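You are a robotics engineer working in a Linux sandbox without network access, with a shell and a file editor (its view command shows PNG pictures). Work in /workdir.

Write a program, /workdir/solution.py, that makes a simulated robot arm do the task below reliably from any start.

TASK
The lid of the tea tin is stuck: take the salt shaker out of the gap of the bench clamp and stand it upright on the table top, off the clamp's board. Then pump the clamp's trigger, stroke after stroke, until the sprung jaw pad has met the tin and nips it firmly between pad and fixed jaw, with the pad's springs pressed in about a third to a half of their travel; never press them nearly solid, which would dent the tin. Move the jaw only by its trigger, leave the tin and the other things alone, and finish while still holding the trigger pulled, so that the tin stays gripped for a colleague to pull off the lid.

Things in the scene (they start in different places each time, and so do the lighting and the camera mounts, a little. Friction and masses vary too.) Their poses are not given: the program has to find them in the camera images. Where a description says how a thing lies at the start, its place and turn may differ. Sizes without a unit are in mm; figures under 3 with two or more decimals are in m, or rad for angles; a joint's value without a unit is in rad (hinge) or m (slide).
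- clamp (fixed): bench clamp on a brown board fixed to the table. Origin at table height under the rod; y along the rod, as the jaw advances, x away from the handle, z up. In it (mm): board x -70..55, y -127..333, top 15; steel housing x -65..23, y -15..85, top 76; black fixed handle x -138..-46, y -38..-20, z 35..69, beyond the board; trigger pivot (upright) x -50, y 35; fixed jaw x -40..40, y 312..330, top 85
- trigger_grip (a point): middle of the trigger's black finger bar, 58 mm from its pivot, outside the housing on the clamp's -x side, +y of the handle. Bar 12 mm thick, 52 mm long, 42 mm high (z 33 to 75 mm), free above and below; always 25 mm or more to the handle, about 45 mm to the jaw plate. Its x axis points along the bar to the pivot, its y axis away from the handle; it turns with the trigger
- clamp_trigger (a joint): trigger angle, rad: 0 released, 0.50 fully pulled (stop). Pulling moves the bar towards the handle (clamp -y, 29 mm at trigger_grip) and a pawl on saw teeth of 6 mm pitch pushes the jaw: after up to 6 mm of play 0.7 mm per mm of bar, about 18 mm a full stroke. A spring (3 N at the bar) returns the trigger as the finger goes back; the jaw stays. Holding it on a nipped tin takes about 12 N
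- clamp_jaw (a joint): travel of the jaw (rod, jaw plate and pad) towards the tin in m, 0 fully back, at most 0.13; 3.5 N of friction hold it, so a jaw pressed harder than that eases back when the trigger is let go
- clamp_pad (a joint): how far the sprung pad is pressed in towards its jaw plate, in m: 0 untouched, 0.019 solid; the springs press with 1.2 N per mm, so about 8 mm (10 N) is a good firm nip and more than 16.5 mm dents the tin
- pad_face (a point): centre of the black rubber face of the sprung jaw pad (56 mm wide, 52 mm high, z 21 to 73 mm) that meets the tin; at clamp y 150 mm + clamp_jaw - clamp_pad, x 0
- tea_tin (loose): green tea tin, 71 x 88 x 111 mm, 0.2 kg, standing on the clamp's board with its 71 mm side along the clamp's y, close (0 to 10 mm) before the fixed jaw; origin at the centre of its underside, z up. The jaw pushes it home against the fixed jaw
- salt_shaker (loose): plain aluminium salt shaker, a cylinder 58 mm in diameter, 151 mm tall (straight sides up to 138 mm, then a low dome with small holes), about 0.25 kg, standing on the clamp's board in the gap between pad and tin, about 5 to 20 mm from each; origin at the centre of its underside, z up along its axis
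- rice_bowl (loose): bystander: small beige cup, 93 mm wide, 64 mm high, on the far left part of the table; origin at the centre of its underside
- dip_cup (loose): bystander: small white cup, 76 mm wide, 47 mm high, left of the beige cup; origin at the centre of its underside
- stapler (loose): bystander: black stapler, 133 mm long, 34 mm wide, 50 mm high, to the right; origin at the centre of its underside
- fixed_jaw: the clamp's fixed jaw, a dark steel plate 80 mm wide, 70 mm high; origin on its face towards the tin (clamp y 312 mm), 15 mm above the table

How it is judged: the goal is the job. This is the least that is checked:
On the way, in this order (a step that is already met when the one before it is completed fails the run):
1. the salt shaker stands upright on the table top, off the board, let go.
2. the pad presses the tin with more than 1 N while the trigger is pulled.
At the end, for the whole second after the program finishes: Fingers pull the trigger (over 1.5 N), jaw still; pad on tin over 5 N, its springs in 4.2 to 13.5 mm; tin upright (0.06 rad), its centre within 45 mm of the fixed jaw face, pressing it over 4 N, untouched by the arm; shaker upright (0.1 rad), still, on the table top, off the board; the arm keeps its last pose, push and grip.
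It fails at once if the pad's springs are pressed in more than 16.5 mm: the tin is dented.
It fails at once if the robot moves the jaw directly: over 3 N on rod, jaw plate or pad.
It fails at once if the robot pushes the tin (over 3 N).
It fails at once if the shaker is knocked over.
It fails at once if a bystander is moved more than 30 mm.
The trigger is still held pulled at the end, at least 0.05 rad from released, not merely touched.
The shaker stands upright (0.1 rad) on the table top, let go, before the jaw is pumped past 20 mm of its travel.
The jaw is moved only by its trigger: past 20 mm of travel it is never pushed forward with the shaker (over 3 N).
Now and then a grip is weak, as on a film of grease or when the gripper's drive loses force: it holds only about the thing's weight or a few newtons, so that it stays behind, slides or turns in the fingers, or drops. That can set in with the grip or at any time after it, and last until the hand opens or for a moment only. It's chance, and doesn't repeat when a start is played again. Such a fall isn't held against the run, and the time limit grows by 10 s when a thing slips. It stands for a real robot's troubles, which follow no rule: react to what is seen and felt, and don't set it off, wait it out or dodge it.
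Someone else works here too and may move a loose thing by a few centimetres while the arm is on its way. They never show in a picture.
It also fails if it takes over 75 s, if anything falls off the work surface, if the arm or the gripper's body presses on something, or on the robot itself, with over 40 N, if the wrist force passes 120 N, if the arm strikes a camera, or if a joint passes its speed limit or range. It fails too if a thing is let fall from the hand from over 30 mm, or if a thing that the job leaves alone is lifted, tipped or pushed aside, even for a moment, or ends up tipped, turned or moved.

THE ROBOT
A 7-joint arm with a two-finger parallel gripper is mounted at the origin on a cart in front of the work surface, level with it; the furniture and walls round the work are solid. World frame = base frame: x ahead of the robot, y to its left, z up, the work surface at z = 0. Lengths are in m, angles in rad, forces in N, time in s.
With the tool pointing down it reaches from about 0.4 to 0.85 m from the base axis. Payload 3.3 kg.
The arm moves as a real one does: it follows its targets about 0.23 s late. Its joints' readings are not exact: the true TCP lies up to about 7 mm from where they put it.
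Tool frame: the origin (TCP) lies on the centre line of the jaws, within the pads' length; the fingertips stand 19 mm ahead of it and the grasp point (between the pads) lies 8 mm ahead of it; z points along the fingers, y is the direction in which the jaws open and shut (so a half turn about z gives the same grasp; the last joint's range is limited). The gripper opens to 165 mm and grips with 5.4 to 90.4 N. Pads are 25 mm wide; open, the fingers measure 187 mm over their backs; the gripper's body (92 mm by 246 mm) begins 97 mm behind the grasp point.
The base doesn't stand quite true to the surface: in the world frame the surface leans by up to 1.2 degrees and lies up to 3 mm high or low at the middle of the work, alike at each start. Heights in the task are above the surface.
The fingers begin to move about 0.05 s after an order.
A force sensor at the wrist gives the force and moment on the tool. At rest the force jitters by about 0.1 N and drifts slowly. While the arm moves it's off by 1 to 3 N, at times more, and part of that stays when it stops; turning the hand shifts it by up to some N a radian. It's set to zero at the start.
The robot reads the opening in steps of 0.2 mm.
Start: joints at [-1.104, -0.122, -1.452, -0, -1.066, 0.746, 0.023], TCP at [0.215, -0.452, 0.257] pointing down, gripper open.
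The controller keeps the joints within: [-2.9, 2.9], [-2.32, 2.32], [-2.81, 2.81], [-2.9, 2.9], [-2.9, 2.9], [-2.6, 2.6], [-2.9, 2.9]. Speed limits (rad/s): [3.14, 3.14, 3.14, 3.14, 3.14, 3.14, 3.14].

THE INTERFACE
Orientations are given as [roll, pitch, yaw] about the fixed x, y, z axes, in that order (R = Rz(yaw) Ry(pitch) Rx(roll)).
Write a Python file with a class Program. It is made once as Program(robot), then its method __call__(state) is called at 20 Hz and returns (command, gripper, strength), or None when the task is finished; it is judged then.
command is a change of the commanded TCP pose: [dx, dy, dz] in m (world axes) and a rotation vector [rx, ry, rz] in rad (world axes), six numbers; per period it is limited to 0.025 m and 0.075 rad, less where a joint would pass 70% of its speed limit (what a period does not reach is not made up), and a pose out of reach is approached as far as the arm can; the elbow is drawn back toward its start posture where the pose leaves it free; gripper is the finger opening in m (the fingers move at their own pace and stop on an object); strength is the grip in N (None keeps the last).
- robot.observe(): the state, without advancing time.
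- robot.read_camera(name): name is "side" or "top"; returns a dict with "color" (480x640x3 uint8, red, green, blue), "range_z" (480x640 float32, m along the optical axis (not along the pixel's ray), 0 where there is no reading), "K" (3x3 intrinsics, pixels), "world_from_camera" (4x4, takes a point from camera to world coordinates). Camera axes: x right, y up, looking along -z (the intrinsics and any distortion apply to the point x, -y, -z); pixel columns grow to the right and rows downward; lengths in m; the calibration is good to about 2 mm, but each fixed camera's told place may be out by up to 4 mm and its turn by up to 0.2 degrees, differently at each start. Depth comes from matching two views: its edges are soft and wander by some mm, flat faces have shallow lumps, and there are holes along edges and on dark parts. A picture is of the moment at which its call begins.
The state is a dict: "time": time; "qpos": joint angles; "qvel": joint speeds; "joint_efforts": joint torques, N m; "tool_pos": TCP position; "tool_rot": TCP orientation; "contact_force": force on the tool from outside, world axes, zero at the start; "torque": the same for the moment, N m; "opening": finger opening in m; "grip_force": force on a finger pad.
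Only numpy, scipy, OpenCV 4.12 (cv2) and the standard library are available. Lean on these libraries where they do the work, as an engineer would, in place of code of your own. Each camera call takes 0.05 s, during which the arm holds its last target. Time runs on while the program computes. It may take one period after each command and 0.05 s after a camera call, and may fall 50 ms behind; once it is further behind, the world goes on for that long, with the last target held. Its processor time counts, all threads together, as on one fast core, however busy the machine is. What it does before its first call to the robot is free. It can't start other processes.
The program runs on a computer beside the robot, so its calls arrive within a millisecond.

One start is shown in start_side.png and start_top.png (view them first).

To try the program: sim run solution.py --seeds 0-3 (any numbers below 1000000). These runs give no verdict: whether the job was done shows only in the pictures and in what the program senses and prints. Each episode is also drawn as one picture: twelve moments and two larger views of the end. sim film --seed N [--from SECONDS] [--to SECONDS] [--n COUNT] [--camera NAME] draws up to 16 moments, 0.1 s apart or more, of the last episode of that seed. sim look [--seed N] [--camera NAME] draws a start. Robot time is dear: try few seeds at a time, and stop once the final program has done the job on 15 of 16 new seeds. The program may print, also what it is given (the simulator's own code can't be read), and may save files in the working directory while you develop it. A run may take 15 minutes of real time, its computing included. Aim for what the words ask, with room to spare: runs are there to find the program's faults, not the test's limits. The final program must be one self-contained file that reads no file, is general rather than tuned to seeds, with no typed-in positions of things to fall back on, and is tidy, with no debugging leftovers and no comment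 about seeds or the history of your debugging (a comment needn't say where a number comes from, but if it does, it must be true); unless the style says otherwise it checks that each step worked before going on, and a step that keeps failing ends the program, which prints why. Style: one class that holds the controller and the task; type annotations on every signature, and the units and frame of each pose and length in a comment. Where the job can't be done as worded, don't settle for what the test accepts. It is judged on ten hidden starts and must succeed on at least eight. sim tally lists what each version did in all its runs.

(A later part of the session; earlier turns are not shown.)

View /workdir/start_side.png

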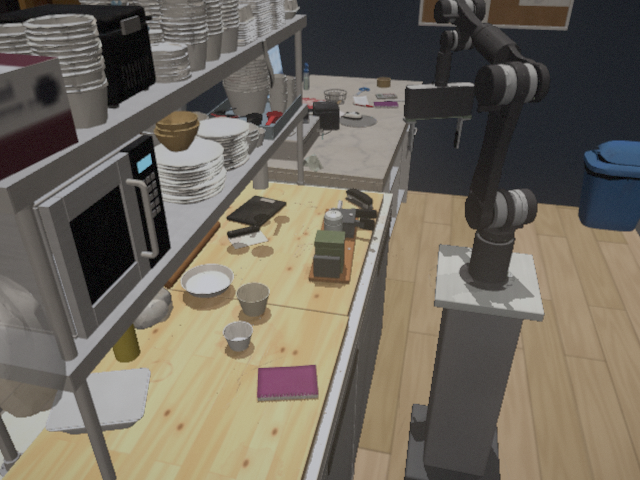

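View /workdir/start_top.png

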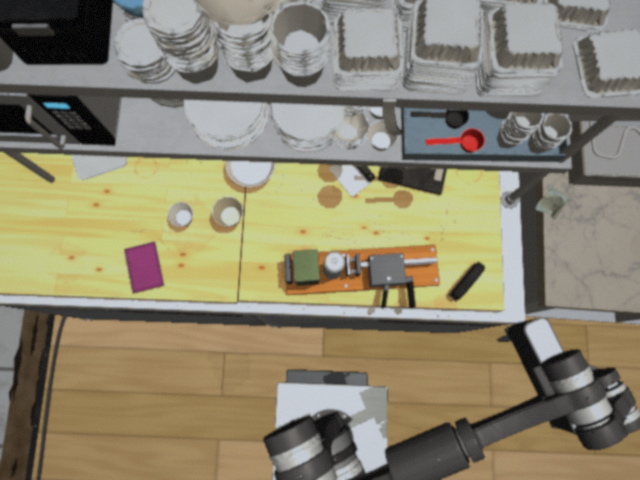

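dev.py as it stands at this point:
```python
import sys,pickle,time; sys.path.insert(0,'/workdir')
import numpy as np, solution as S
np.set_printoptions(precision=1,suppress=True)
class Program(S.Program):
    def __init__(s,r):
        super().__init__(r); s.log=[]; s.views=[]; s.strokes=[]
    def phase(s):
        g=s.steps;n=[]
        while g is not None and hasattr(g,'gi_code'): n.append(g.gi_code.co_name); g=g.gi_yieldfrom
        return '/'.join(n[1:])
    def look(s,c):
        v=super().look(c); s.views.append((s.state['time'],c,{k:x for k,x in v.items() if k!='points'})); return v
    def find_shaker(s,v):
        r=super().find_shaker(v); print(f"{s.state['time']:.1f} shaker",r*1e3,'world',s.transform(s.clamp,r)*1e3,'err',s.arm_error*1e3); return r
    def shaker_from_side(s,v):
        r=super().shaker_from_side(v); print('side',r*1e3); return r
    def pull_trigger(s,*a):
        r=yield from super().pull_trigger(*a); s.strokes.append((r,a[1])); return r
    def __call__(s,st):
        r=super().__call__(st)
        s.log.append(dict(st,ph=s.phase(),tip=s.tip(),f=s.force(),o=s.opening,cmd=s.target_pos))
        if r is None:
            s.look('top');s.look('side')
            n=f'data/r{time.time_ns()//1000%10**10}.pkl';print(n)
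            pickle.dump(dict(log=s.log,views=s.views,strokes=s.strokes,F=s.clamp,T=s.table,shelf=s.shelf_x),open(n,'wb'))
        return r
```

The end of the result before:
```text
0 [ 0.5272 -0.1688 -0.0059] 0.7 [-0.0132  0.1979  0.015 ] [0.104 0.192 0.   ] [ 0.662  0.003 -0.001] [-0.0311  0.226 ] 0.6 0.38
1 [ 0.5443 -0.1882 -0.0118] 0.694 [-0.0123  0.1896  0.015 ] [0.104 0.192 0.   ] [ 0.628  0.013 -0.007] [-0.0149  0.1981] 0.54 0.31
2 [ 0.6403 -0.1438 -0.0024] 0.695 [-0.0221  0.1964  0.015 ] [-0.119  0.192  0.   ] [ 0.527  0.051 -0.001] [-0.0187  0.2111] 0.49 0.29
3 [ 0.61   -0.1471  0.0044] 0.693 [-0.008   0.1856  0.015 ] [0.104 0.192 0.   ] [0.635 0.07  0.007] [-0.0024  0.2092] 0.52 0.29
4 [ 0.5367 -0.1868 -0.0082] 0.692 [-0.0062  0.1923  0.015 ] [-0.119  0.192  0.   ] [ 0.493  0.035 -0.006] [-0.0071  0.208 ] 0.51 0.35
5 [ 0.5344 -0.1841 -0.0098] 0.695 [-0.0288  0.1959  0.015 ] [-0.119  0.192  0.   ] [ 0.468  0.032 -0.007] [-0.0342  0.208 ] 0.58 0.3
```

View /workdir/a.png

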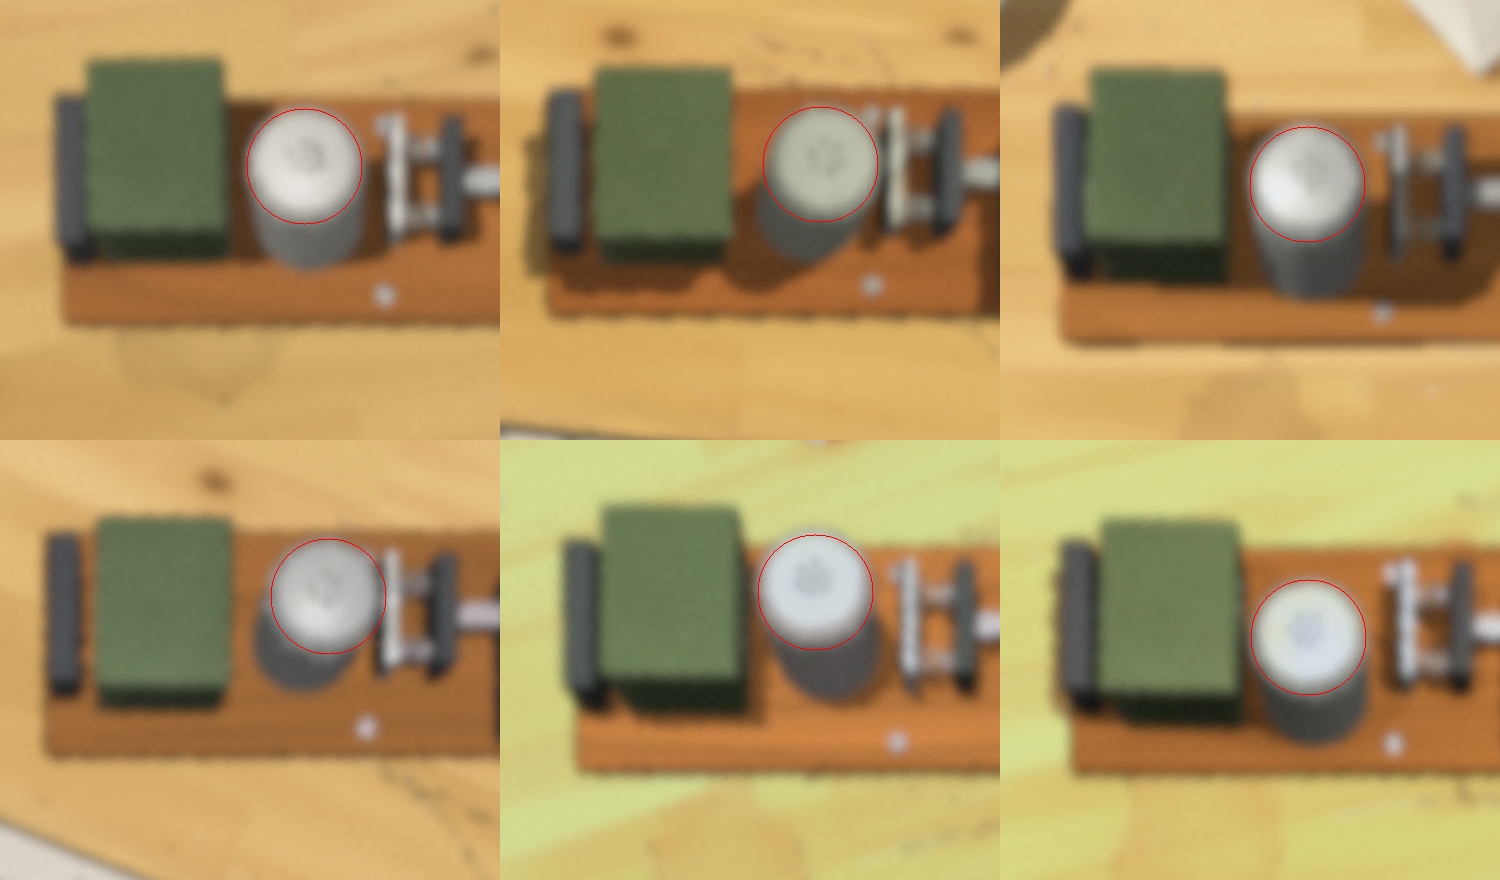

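```bash
cd /workdir; sim run dev.py --seeds 0; sim run dev.py --seeds 2
```

```text
seed 0: ran (41.88 s, 0.12 s of it while the program computed)
  peaks (forces smoothed over 0.04 s; joint_speed as a share of its limit): {'wrist_N': 16.63, 'joint_speed': 0.32}
  printed:
    10.1 shaker [-13.4 197.7  15. ] world [546.7  28.1  12.4] err [1.4 2.2 6.7]
    side [-30.8 225.9]
    side [-31.3 226.4]
    23.3 shaker [-119.4  190.1    0. ] world [441.2  38.5  -4.3] err [1.4 2.2 6.7]
    Tin nipped on stroke 6, springs in about 8.3 mm.
    data/r8627033521.pkl
seed 0 drawn, picture: /workdir/pics/film_8_0.png
1 run
seed 2: ran (42.57 s, 0.12 s of it while the program computed)
  peaks (forces smoothed over 0.04 s; joint_speed as a share of its limit): {'wrist_N': 18.13, 'joint_speed': 0.3}
  printed:
    10.3 shaker [-22.3 196.7  15. ] world [623.2  53.2  15.4] err [0.4 2.6 5.4]
    side [-18.1 211.3]
    side [-18.9 210.2]
    23.3 shaker [-118.6  191.1   -0. ] world [527.1  50.6  -1.3] err [0.4 2.6 5.4]
    Tin nipped on stroke 6, springs in about 8.1 mm.
    data/r8694227143.pkl
seed 2 drawn, picture: /workdir/pics/film_9_2.png
1 run
```

```bash
cd /workdir; cat > show.py <<'E'
import pickle,sys,numpy as np
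np.set_printoptions(precision=1,suppress=True,linewidth=200)
d=pickle.load(open(sys.argv[1],'rb'));a,b,n=map(float,sys.argv[2:5])
for k,l in enumerate(d['log']):
    if a<=l['time']<=b and k%n==0: print(f"{l['time']:.2f} {'/'.join(l['ph'].split('/')[-3:])[-28:]:28}",l['tip']*1e3,l['f'],l['torque']@d['F'][:3,:3]*100,f"{l['o']*1e3:.1f} {l['opening']*1e3:.1f} {l['grip_force']:.2f}")
if len(sys.argv)>5:
  for (an,f),fr in d['strokes']: print(fr,' '.join(f'{x:.3f}:{y:.1f}' for x,y in zip(an,f)))
E
python3 show.py data/r8627033521.pkl 13 21.5 2;python3 show.py data/r8627033521.pkl 36 43 2 s;python3 show.py data/r8694227143.pkl 0 0 2 s
```

View /workdir/pics/film_8_0.png

```text
13.03 move_shaker/move/command     [-14.1 197.2 160.8] [-1.2 -2.4 -0.2] [-7.6 10.7 -3. ] 100.0 100.1 0.00
13.12 move_shaker/move/command     [-14.2 197.2 150.6] [-2.4 -1.2  0.8] [-6.1  9.9 -1.3] 100.0 100.1 0.00
13.22 move_shaker/move/command     [-14.3 197.2 142.6] [-2.3 -1.4 -0.3] [-6.4  7.9 -1.8] 100.0 100.1 0.00
13.32 move_shaker/move/command     [-14.3 197.2 137.6] [-1.5 -1.6 -0.4] [-7.3 10.  -0. ] 100.0 100.1 0.00
13.43 move_shaker/move/command     [-14.2 197.2 135.2] [-2.  -0.7  0.3] [-6.9  8.8 -0.7] 100.0 100.1 0.00
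13.53 move_shaker/move/command     [-14.  197.3 134.2] [-2.3 -1.   0. ] [-5.2 11.3 -2.3] 100.0 100.1 0.00
13.62 move_shaker/trim/wait        [-14.  197.2 133.8] [-2.3 -1.2 -0. ] [-5.5 10.2 -1.9] 100.0 100.1 0.00
13.72 move_shaker/trim/wait        [-13.9 197.3 133.3] [-2.5 -1.2  0.1] [-5.8  9.5 -1.9] 100.0 100.1 0.00
13.82 move_shaker/mean_force/wait  [-13.8 197.4 132.6] [-2.3 -1.2  0.1] [-6.2  8.9  0.3] 100.0 100.1 0.00
13.93 move_shaker/mean_force/wait  [-13.8 197.5 132.2] [-2.1 -1.3  0.3] [-6.2 10.5 -1. ] 100.0 100.1 0.00
14.03 move_shaker/mean_force/wait  [-13.8 197.5 132. ] [-2.2 -1.1  0.2] [-7.  10.5 -1.1] 100.0 100.1 0.00
14.12 ove_shaker/move_fingers/wait [-13.8 197.5 131.9] [-2.2 -1.   0.1] [-5.2 10.4 -1.2] 88.0 100.1 0.00
14.22 ove_shaker/move_fingers/wait [-13.8 197.5 131.9] [-2.1 -0.9  0.2] [-6.6 11.2 -1.8] 76.0 91.3 0.00
14.32 ove_shaker/move_fingers/wait [-13.7 197.5 131.9] [-2.  -1.   0.1] [-4.1 11.9 -3.5] 68.6 79.8 0.00
14.43 ove_shaker/move_fingers/wait [-13.7 197.5 131.9] [-2.1 -1.1  0.1] [-5.7  9.7 -3.2] 65.7 70.3 0.00
14.53 ove_shaker/move_fingers/wait [-13.7 197.5 131.9] [-2.2 -1.1  0.3] [-5.7  9.8 -1.6] 62.9 66.6 0.00
14.62 ove_shaker/move_fingers/wait [-13.7 197.6 131.9] [-2.1 -1.2  0.1] [-7.5  9.1 -2.1] 60.0 63.6 0.00
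14.72 ove_shaker/move_fingers/wait [-13.7 197.6 131.9] [-2.2 -1.2  0.2] [-2.8 11.5 -1.9] 57.1 60.8 0.13
14.82 ove_shaker/move_fingers/wait [-13.7 197.7 131.9] [-2.6  0.2  1.7] [32.5 17.5 -1.2] 54.3 58.0 3.99
14.93 ove_shaker/move_fingers/wait [-13.6 197.7 131.9] [-2.1 -0.5  0.5] [10.1 15.  -3. ] 51.4 57.1 44.99
15.03 ove_shaker/move_fingers/wait [-13.6 197.7 131.9] [-2.3 -0.5  0.8] [ 9.2 13.4 -1.8] 50.0 57.1 44.99
15.12 ove_shaker/move_fingers/wait [-13.7 197.7 131.9] [-2.3 -0.4  0.8] [11.7 13.7 -2. ] 50.0 57.1 44.99
15.22 carry/move/command           [-13.6 197.7 131.9] [-2.3 -0.4  1. ] [ 9.8 15.7 -3.4] 50.0 57.1 44.99
15.32 carry/move/command           [-13.6 197.7 131.9] [-2.2 -0.4  0.8] [10.3 14.  -2.8] 50.0 57.1 44.99
15.43 carry/move/command           [-13.6 197.7 131.9] [-2.2 -0.4  0.9] [11.1 13.4 -3. ] 50.0 57.1 44.99
15.53 carry/move/command           [-14.5 197.5 132.1] [-2.  -1.5 -3.9] [-9.1  2.5 -3.5] 50.0 57.1 44.99
15.62 carry/move/command           [-16.8 197.  134.4] [-1.2 -0.8 -3. ] [-5.  10.5 -2.6] 50.0 57.1 44.99
15.72 carry/move/command           [-16.3 197.2 137.2] [-1.5 -0.9 -2.7] [-3.7  9.2 -0.1] 50.0 57.1 44.99
15.82 carry/move/command           [-14.  197.7 139.5] [-1.9 -0.9 -2.9] [-5.8  9.6 -1.5] 50.0 57.1 44.99
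15.93 carry/mean_force/wait        [-13.8 197.7 140.9] [-1.9 -0.9 -3.5] [-4.3 11.  -2.9] 50.0 57.1 44.99
16.02 carry/mean_force/wait        [-14.1 197.4 141.5] [-2.  -1.4 -3. ] [-6.5  9.7 -2.6] 50.0 57.1 44.99
16.12 carry/mean_force/wait        [-14.1 197.3 141.9] [-1.9 -1.1 -3.3] [-6.2 10.2 -2.9] 50.0 57.1 44.99
16.23 carry/move/command           [-14.  197.3 142.1] [-1.9 -1.1 -3.3] [-5.9  8.5 -3. ] 50.0 57.1 44.99
16.32 carry/move/command           [-14.  197.  142.2] [-2.  -0.9 -3.1] [-2.5 10.5 -1.6] 50.0 57.1 44.99
16.43 carry/move/command           [-13.8 195.8 142.6] [-2.6 -1.6 -3. ] [-4.1 10.6 -0.3] 50.0 57.1 44.99
16.52 carry/move/command           [-13.5 193.8 143.1] [-2.1 -0.8 -2.9] [-7.9  8.5 -0.9] 50.0 57.1 44.99
16.62 carry/move/command           [-13.4 192.6 143.8] [-1.8 -1.1 -3.3] [-8.1  9.6 -2.3] 50.0 57.1 44.99
16.73 carry/move/command           [-14.6 192.  143.9] [-1.9 -0.4 -3.2] [-6.1  6.4 -2.2] 50.0 57.1 44.99
16.82 carry/move/command           [-17.4 191.3 143.3] [-1.4 -0.4 -2.5] [-4.7  5.1 -2.6] 50.0 57.1 44.99
16.93 carry/move/command           [-21.5 190.8 142.9] [-1.1 -1.3 -3.5] [-7.1  5.6 -3.2] 50.0 57.1 44.99
17.02 carry/move/command           [-26.9 190.7 142.6] [-2.  -1.1 -2.1] [-4.8  5.6 -2.7] 50.0 57.1 44.99
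17.12 carry/move/command           [-33.5 190.9 142.5] [-2.2 -0.6 -1.4] [-5.3  6.5 -0.7] 50.0 57.1 44.99
17.23 carry/move/command           [-41.1 191.2 142.5] [-1.4 -1.4 -3.7] [-6.7  6.7 -2.3] 50.0 57.1 44.99
17.32 carry/move/command           [-49.5 191.4 142.5] [-2.8 -0.8 -3.2] [-6.4  6.2 -2.1] 50.0 57.1 44.99
17.43 carry/move/command           [-58.5 191.5 142.5] [-2.7 -0.9 -4.4] [-6.3  8.5 -1.9] 50.0 57.1 44.99
17.52 carry/move/command           [-67.6 191.6 142.5] [-2.1  0.3 -4.7] [-5.4  8.9 -1.9] 50.0 57.1 44.99
17.62 carry/move/command           [-76.8 191.7 142.5] [-1.9  0.2 -4.2] [-6.  10.4 -2.9] 50.0 57.1 44.99
17.73 carry/move/command           [-85.6 191.8 142.5] [-3.3 -1.4 -3.2] [-3.6 10.5 -3.6] 50.0 57.1 44.99
17.82 carry/move/command           [-94.1 191.7 142.5] [-1.4 -1.2 -2.9] [-5.6 10.5 -1.7] 50.0 57.1 44.99
17.93 carry/move/command           [-102.1  191.6  142.5] [-2.3 -0.1 -2.7] [-4.5  9.9 -2. ] 50.0 57.1 44.99
18.02 carry/move/command           [-108.7  191.5  142.4] [-3.2 -1.3 -3.5] [-5.6 14.8  0.6] 50.0 57.1 44.99
18.12 carry/move/command           [-113.   191.5  142.4] [-2.4 -1.2 -3.4] [-4.7 12.  -2.7] 50.0 57.1 44.99
18.23 carry/move/command           [-116.3  191.5  142.4] [-2.6 -2.1 -3.2] [-7.  13.9 -2. ] 50.0 57.1 44.99
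18.32 carry/move/command           [-118.2  191.5  142.3] [-1.9 -1.1 -2.7] [-7.9 10.4 -0.5] 50.0 57.1 44.99
18.43 carry/move/command           [-119.   191.5  142.3] [-2.3 -1.1 -2.8] [-6.3 10.8 -2. ] 50.0 57.1 44.99
18.52 carry/move/command           [-119.3  191.5  142. ] [-2.  -1.3 -2.6] [-7.8  7.8 -0.5] 50.0 57.1 44.99
18.62 carry/move/command           [-119.5  191.5  140.2] [-2.6 -0.4 -3.3] [-5.8  9.8 -2.3] 50.0 57.1 44.99
18.73 carry/move/command           [-119.8  191.4  136.6] [-2.1 -0.9 -2.9] [-6.7 10.1 -2.7] 50.0 57.1 44.99
18.82 carry/move/command           [-119.9  191.4  132.8] [-2.4  0.1 -3.2] [-5.9 10.  -3.3] 50.0 57.1 44.99
18.93 carry/move/command           [-119.8  191.5  130.1] [-1.7 -1.1 -3.3] [-4.9  8.9  0.3] 50.0 57.1 44.99
19.02 carry/move/command           [-119.7  191.5  128.7] [-2.2 -1.4 -3.3] [-6.4  9.1 -2.3] 50.0 57.1 44.99
19.12 carry/touch/command          [-119.6  191.5  128. ] [-2.1 -1.5 -2.9] [-5.   9.9 -3. ] 50.0 57.1 44.99
19.23 carry/touch/command          [-119.6  191.5  127.6] [-2.2 -1.  -2.6] [-5.1  9.6 -1.7] 50.0 57.1 44.99
19.32 carry/touch/command          [-119.6  191.5  127. ] [-2.  -1.2 -3.2] [-5.1 11.4 -2.3] 50.0 57.1 44.99
19.43 carry/touch/command          [-119.6  191.5  126.1] [-2.1 -1.  -3.2] [-4.7  9.  -1.6] 50.0 57.1 44.99
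19.52 carry/touch/command          [-119.7  191.5  125. ] [-1.9 -1.4 -3. ] [-7.   8.9 -3.9] 50.0 57.1 44.99
19.62 carry/touch/command          [-119.7  191.5  123.8] [-2.  -0.7 -3.1] [-2.4  7.  -2.6] 50.0 57.1 44.99
19.73 carry/touch/command          [-119.7  191.5  122.6] [-2.4 -1.1 -2.9] [-6.7  9.8 -3.3] 50.0 57.1 44.99
19.82 carry/touch/command          [-119.7  191.5  121.4] [-2.3 -1.3 -3.2] [-5.4  8.4 -3.1] 50.0 57.1 44.99
19.93 carry/touch/command          [-119.7  191.5  120.2] [-2.1 -1.3 -2.8] [-6.   8.7 -1.4] 50.0 57.1 44.99
20.02 carry/touch/command          [-119.7  191.5  119. ] [-2.2 -1.2 -3. ] [-5.1  9.  -2.5] 50.0 57.1 44.99
20.12 carry/touch/command          [-119.7  191.5  117.8] [-2.  -1.4 -2.9] [-6.2  9.7 -0.5] 50.0 57.1 44.99
20.23 carry/touch/command          [-119.7  191.5  116.7] [-2.6 -0.1  1.7] [ 1.  13.8 -0.8] 50.0 57.1 44.99
20.32 ove_shaker/move_fingers/wait [-119.5  191.6  116.7] [-2.5 -0.6  7.1] [-12.9  30.3  -1.6] 51.8 57.1 44.99
20.43 ove_shaker/move_fingers/wait [-119.4  191.6  116.7] [-2.9 -0.8  7.5] [-12.2  32.   -1.8] 55.5 57.1 44.99
20.52 ove_shaker/move_fingers/wait [-119.4  191.6  116.7] [-2.7 -0.8  7.7] [-10.4  30.4  -2.5] 59.1 57.1 44.99
20.62 ove_shaker/move_fingers/wait [-119.6  191.6  116.5] [-2.3  0.1 -0.7] [16.6 11.9 -2.3] 62.7 58.6 0.38
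20.73 ove_shaker/move_fingers/wait [-119.5  191.6  116.5] [-2.3 -0.9 -0. ] [-3.9  9.6 -2.3] 66.4 61.8 0.00
20.82 ove_shaker/move_fingers/wait [-119.7  191.5  116.5] [-2.1 -1.5  0.3] [-7.6  8.4 -1.4] 70.0 65.5 0.00
20.93 ove_shaker/move_fingers/wait [-120.1  191.4  116.6] [-2.3 -1.2 -0.2] [-6.  10.6 -0.1] 82.0 69.0 0.00
21.02 ove_shaker/move_fingers/wait [-120.   191.4  117. ] [-2.2 -1.   0.1] [-5.8  9.2 -1.7] 94.0 78.5 0.00
21.12 ove_shaker/move_fingers/wait [-119.9  191.4  117.3] [-2.  -1.   0.2] [-5.2  9.8 -0.7] 100.0 90.2 0.00
21.23 ove_shaker/move_fingers/wait [-119.8  191.5  117.5] [-1.7 -1.2  0.1] [-4.5 10.8 -1.1] 100.0 98.8 0.00
21.32 move_shaker/move/command     [-119.8  191.5  117.5] [-1.9 -1.1 -0. ] [-5.5  9.8 -3.1] 100.0 99.9 0.00
21.43 move_shaker/move/command     [-119.8  191.5  117.7] [-1.9 -0.8 -0.1] [-6.5 10.9 -0.8] 100.0 100.1 0.00
36.08 ll_trigger/pull_trigger/wait [-131.8  -10.6   57.2] [ 3.8  6.  -3.9] [126.  -99.1  -8.2] 96.0 103.8 2.87
36.17 ll_trigger/pull_trigger/wait [-131.2  -10.5   57.2] [ 4.1  6.2 -3.1] [ 140.7 -108.4   -7.1] 90.0 97.8 2.88
36.27 ll_trigger/pull_trigger/wait [-130.6  -10.3   57.3] [ 4.1  6.9 -2. ] [ 162.4 -113.6   -3.6] 88.8 91.7 3.05
36.38 ll_trigger/pull_trigger/wait [-130.3  -10.3   57.4] [ 4.1  7.1 -1.7] [ 167.8 -113.2   -2.2] 87.6 89.5 3.04
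36.48 nip_tin/move_fingers/wait    [-130.2  -10.3   57.4] [ 4.   7.2 -1.2] [ 166.9 -111.2   -5.6] 103.1 88.0 3.00
36.58 nip_tin/move_fingers/wait    [-135.2  -12.1   57.2] [-2.3  0.3  0.4] [ 9.5 34.9 -1.2] 118.6 98.6 0.41
36.67 nip_tin/move_fingers/wait    [-135.7  -11.6   57.1] [-3.3  2.5  1.3] [58.1 49.8 12. ] 134.0 113.5 0.98
36.77 nip_tin/move_fingers/wait    [-135.9  -11.3   57.1] [-3.2  4.7  0.6] [70.9 45.6 10.5] 149.5 128.7 0.84
36.88 nip_tin/move_fingers/wait    [-135.9  -11.4   57.1] [-3.   1.4  0.1] [53.  32.7 11.8] 165.0 144.3 1.26
36.98 nip_tin/move_fingers/wait    [-134.6  -12.2   57.1] [-1.1 -0.1  0.1] [-3.7  9.  -5.2] 165.0 159.8 0.00
37.08 nip_tin/move_fingers/wait    [-133.7  -12.3   57.1] [-1.  -0.9  0.4] [-6.8  2.2 -2.6] 165.0 164.4 0.00
37.17 ll_trigger/pull_trigger/wait [-134.   -12.2   57.1] [-1.4 -0.6  0.1] [-2.5  6.9 -2.1] 159.0 165.0 0.00
37.27 ll_trigger/pull_trigger/wait [-134.4  -12.1   57.1] [-1.3 -0.4  0.3] [-4.   9.3 -2. ] 153.0 160.5 0.00
37.38 ll_trigger/pull_trigger/wait [-134.5  -12.1   57.1] [-1.1 -0.3  0.3] [-4.6  9.3 -0.6] 147.0 154.8 0.00
37.48 ll_trigger/pull_trigger/wait [-134.5  -12.1   57.1] [-1.2 -0.4  0. ] [-3.3  7.2 -1.8] 141.0 148.6 0.00
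37.58 ll_trigger/pull_trigger/wait [-133.9  -11.    57. ] [ 0.3  5.7 -2.5] [121.9 -15.3   8.1] 135.0 142.7 2.91
37.67 ll_trigger/pull_trigger/wait [-133.8  -10.5   57. ] [ 0.1  5.7 -3. ] [123.  -19.    8.4] 129.0 136.7 3.20
37.77 ll_trigger/pull_trigger/wait [-133.6   -9.9   56.9] [ 0.4  7.2 -3.5] [159.  -27.5  10.8] 123.0 130.8 3.95
37.88 ll_trigger/pull_trigger/wait [-133.2   -9.2   56.9] [ 1.   8.9 -3.6] [191.  -35.6  12.6] 121.8 124.8 4.65
37.98 ll_trigger/pull_trigger/wait [-133.    -8.9   56.9] [ 1.5  9.1 -4.2] [198.3 -45.8  10.7] 120.6 122.4 4.85
38.08 ll_trigger/pull_trigger/wait [-132.9   -8.7   56.8] [ 1.5  9.6 -4.4] [203.3 -48.6   9.5] 119.4 121.1 4.98
38.17 ll_trigger/pull_trigger/wait [-132.8   -8.5   56.8] [ 1.8  9.5 -4.7] [208.9 -53.3  10.3] 118.2 119.8 5.11
38.27 ll_trigger/pull_trigger/wait [-132.7   -8.4   56.8] [ 2.1  9.9 -5.2] [214.5 -60.5   8.8] 117.0 118.7 5.24
38.38 ll_trigger/pull_trigger/wait [-132.6   -8.2   56.8] [ 2.5  9.9 -5.3] [217.8 -63.2  10.4] 115.8 117.4 5.36
38.48 ll_trigger/pull_trigger/wait [-132.5   -8.1   56.8] [ 2.8 10.4 -5.3] [224.6 -69.5   8.5] 114.6 116.2 5.49
38.58 ll_trigger/pull_trigger/wait [-132.4   -8.    56.8] [ 3.  10.8 -5.6] [229.  -78.2   7.7] 113.4 115.1 5.61
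38.67 ll_trigger/pull_trigger/wait [-132.3   -7.8   56.8] [ 3.2 11.1 -6.1] [233.4 -83.1   7.5] 112.2 113.8 5.73
38.77 ll_trigger/pull_trigger/wait [-132.2   -7.7   56.8] [ 3.6 11.3 -6.1] [239.4 -89.7   8.2] 111.0 112.7 5.86
38.88 ll_trigger/pull_trigger/wait [-132.    -7.5   56.8] [ 3.7 11.6 -6.4] [244.1 -96.6   7.5] 109.8 111.4 5.98
38.98 ll_trigger/pull_trigger/wait [-131.9   -7.4   56.8] [ 4.1 12.  -6.8] [ 250.7 -101.8    6.2] 108.6 110.3 6.10
39.08 ll_trigger/pull_trigger/wait [-131.8   -7.2   56.8] [ 4.4 12.3 -7. ] [ 255.7 -107.1    5.4] 107.4 109.0 6.21
39.17 ll_trigger/pull_trigger/wait [-131.7   -7.1   56.8] [ 4.5 12.6 -7.2] [ 261.9 -114.5    4.1] 106.2 107.9 6.33
39.27 nip_tin/confirm_nip/wait     [-131.6   -6.9   56.8] [ 4.9 12.8 -7.6] [ 268.2 -121.4    3.1] 105.6 106.8 6.45
39.38 nip_tin/confirm_nip/wait     [-131.4   -6.8   56.8] [ 5.  13.  -7.5] [ 272.9 -125.2    2.6] 105.6 105.8 6.52
39.48 nip_tin/confirm_nip/wait     [-131.4   -6.8   56.8] [ 5.1 13.1 -7.5] [ 271.2 -124.4    2.9] 105.6 105.8 6.52
39.58 nip_tin/confirm_nip/wait     [-131.4   -6.8   56.8] [ 5.3 13.1 -7.8] [ 273.8 -125.5    3.3] 105.6 105.8 6.52
39.67 nip_tin/confirm_nip/wait     [-131.5   -6.8   56.8] [ 5.2 13.  -7.6] [ 271.1 -126.5    3.5] 105.6 105.8 6.52
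39.77 nip_tin/confirm_nip/wait     [-131.4   -6.8   56.8] [ 5.1 13.  -7.5] [ 270.3 -126.4    4.8] 105.6 105.8 6.51
39.88 nip_tin/confirm_nip/wait     [-131.4   -6.8   56.8] [ 5.1 13.  -7.7] [ 270.9 -125.7    2.3] 105.6 105.8 6.51
39.98 nip_tin/confirm_nip/wait     [-131.4   -6.8   56.8] [ 5.1 12.9 -7.6] [ 273.5 -125.     1.8] 105.6 105.8 6.51
40.08 nip_tin/confirm_nip/wait     [-131.4   -6.8   56.8] [ 4.9 12.9 -7.5] [ 270.1 -124.7    3.7] 105.6 105.8 6.51
40.17 nip_tin/confirm_nip/wait     [-131.4   -6.8   56.8] [ 5.2 13.  -7.4] [ 271.1 -126.2    3.3] 105.6 105.8 6.51
40.27                              [-131.4   -6.8   56.8] [ 5.2 12.9 -7.6] [ 270.2 -125.5    2.8] 105.6 105.8 6.51
None -0.171:0.0 -0.171:0.0 -0.155:0.0 -0.132:0.0 -0.105:-0.0 -0.080:0.0 -0.051:0.0 -0.024:0.0 -0.000:2.7 0.021:2.7 0.047:2.8 0.073:2.9 0.100:2.9 0.120:5.2 0.138:5.4 0.163:5.5 0.189:5.5 0.217:5.5 0.243:5.6 0.270:5.7 0.296:5.7 0.322:5.7 0.347:5.8 0.371:5.9 0.396:6.0 0.420:6.0 0.445:6.1 0.457:6.0 0.463:6.0 0.469:6.0 0.474:6.0 0.478:6.1
5.837278604485651 -0.162:0.0 -0.163:-0.0 -0.147:0.0 -0.123:0.0 -0.096:0.0 -0.070:0.0 -0.041:0.0 -0.015:0.0 0.001:2.0 0.017:4.1 0.027:5.4 0.050:5.4 0.076:5.4 0.103:5.4 0.129:5.5 0.156:5.6 0.182:5.6 0.208:5.6 0.236:5.6 0.262:5.7 0.287:5.7 0.312:5.8 0.337:5.9 0.362:5.9 0.387:6.0 0.410:6.0 0.436:6.2 0.461:6.2 0.469:6.0 0.470:5.6 0.475:6.1
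5.837278604485651 -0.159:-0.0 -0.161:0.0 -0.145:0.0 -0.122:0.0 -0.096:0.0 -0.071:0.0 -0.043:0.0 -0.016:-0.0 0.002:3.2 0.014:5.4 0.035:5.4 0.060:5.4 0.086:5.4 0.112:5.4 0.138:5.5 0.163:5.5 0.189:5.5 0.215:5.6 0.242:5.7 0.267:5.7 0.293:5.7 0.317:5.8 0.342:5.9 0.366:5.9 0.390:6.0 0.412:6.0 0.438:6.1 0.461:6.0 0.473:6.1 0.479:6.1
5.837278604485651 -0.170:0.0 -0.171:0.0 -0.155:0.0 -0.131:-0.0 -0.103:-0.0 -0.078:-0.0 -0.048:0.0 -0.021:-0.0 0.002:2.7 0.017:5.2 0.035:5.5 0.061:5.4 0.087:5.4 0.114:5.5 0.141:5.5 0.167:5.5 0.194:5.6 0.221:5.6 0.249:5.7 0.275:5.7 0.300:5.7 0.326:5.9 0.351:6.0 0.376:6.0 0.401:6.0 0.425:6.1 0.450:6.2 0.462:6.1 0.468:6.1 0.473:6.1 0.480:6.1
5.837278604485651 -0.165:0.0 -0.170:-0.0 -0.151:0.0 -0.128:0.0 -0.102:0.0 -0.076:0.0 -0.046:0.0 -0.019:0.0 0.003:2.7 0.018:5.1 0.036:5.4 0.063:5.4 0.089:5.5 0.116:5.5 0.143:5.5 0.170:5.6 0.197:5.6 0.223:5.7 0.251:5.6 0.278:5.7 0.304:5.8 0.329:5.8 0.355:6.0 0.379:6.0 0.404:6.1 0.426:6.4 0.452:6.5 0.465:6.4 0.471:6.5 0.477:6.5
5.837278604485651 -0.170:-0.0 -0.170:0.0 -0.152:0.0 -0.129:0.0 -0.101:0.0 -0.076:0.0 -0.046:0.0 -0.019:0.0 0.002:2.9 0.013:5.4 0.035:5.4 0.059:6.0 0.081:6.7 0.102:7.4 0.122:8.1 0.143:8.8 0.152:9.0 0.158:9.2 0.163:9.3 0.166:9.5 0.170:9.6 0.175:9.7 0.179:9.8 0.183:10.0 0.186:10.2 0.192:10.3 0.195:10.4 0.199:10.5 0.203:10.7 0.207:10.8 0.212:10.9 0.215:11.1 0.219:11.2 0.223:11.3 0.226:11.5 0.231:11.6 0.235:11.7 0.239:11.9 0.242:12.0 0.247:12.1 0.251:12.2 0.254:12.4 0.258:12.5 0.262:12.6
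0.00 touch_clamp/move/command     [-412.  -315.3  251.3] [0. 0. 0.] [ 0.1  0.8 -0.4] 56.0 165.2 0.00
None -0.171:-0.0 -0.171:-0.0 -0.155:0.0 -0.132:-0.0 -0.105:-0.0 -0.080:0.0 -0.051:-0.0 -0.025:-0.0 0.001:2.6 0.016:2.6 0.038:2.8 0.063:3.2 0.074:5.3 0.091:5.4 0.115:5.4 0.141:5.4 0.166:5.5 0.194:5.5 0.220:5.5 0.247:5.6 0.273:5.6 0.299:5.7 0.325:5.8 0.350:5.9 0.375:5.9 0.399:6.0 0.424:5.9 0.447:6.0 0.459:6.0 0.466:6.0 0.470:6.0 0.475:6.0
5.8768648982585 -0.163:0.0 -0.164:-0.0 -0.148:-0.0 -0.124:-0.0 -0.097:-0.0 -0.072:0.0 -0.043:0.0 -0.016:0.0 0.004:2.6 0.015:5.2 0.032:5.4 0.057:5.4 0.083:5.4 0.109:5.5 0.135:5.5 0.161:5.6 0.187:5.6 0.213:5.7 0.240:5.7 0.265:5.7 0.290:5.7 0.315:5.8 0.338:5.8 0.363:5.8 0.385:5.9 0.409:6.0 0.432:6.0 0.453:6.1 0.465:6.0 0.472:6.1 0.476:6.0
5.8768648982585 -0.165:-0.0 -0.167:-0.0 -0.151:-0.0 -0.129:-0.0 -0.103:-0.0 -0.078:-0.0 -0.050:-0.0 -0.024:-0.0 0.001:3.1 0.008:5.5 0.031:5.5 0.057:5.5 0.083:5.5 0.109:5.6 0.135:5.6 0.161:5.6 0.186:5.7 0.212:5.7 0.239:5.8 0.264:5.8 0.290:5.8 0.314:5.8 0.339:5.9 0.362:6.0 0.386:6.0 0.408:6.1 0.432:6.0 0.454:6.0 0.465:6.0 0.472:6.0 0.476:6.0
5.8768648982585 -0.163:-0.0 -0.164:-0.1 -0.148:-0.0 -0.126:-0.0 -0.100:0.0 -0.075:-0.0 -0.047:-0.0 -0.021:-0.0 0.002:2.9 0.014:5.3 0.035:5.4 0.060:5.5 0.086:5.5 0.112:5.5 0.138:5.5 0.164:5.5 0.190:5.6 0.215:5.6 0.242:5.7 0.268:5.7 0.293:5.7 0.317:5.8 0.341:5.8 0.365:5.9 0.388:5.9 0.410:6.0 0.433:6.0 0.455:6.0 0.466:6.1 0.473:6.1 0.477:6.1
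5.8768648982585 -0.163:-0.1 -0.165:-0.0 -0.148:0.0 -0.126:-0.0 -0.100:-0.0 -0.076:-0.0 -0.047:-0.0 -0.021:-0.0 0.002:2.7 0.026:2.7 0.051:2.8 0.078:2.9 0.104:2.9 0.119:5.2 0.139:5.5 0.164:5.6 0.189:5.6 0.215:5.6 0.242:5.7 0.268:5.6 0.293:5.7 0.318:5.7 0.341:5.8 0.365:5.8 0.388:5.9 0.411:5.9 0.434:6.0 0.455:5.9 0.467:6.0 0.473:6.0 0.478:6.1
5.8768648982585 -0.162:-0.0 -0.164:-0.0 -0.148:-0.0 -0.126:-0.0 -0.100:-0.0 -0.075:-0.0 -0.047:-0.0 -0.021:-0.0 0.002:2.8 0.014:5.3 0.035:5.4 0.060:5.4 0.086:5.8 0.109:5.8 0.135:5.8 0.160:6.0 0.186:6.0 0.211:6.4 0.234:7.0 0.254:7.7 0.273:8.4 0.281:8.6 0.286:8.8 0.289:8.9 0.293:9.0 0.296:9.1 0.299:9.3 0.305:9.3 0.308:9.5 0.311:9.6 0.314:9.7 0.318:9.9 0.322:10.0 0.325:10.1 0.329:10.3 0.332:10.4 0.336:10.5 0.340:10.6 0.344:10.7 0.347:10.9 0.350:11.0 0.355:11.1 0.358:11.3 0.361:11.4 0.364:11.5 0.367:11.6 0.372:11.8 0.375:11.9 0.379:12.0 0.382:12.2 0.385:12.3 0.390:12.4 0.393:12.5
```

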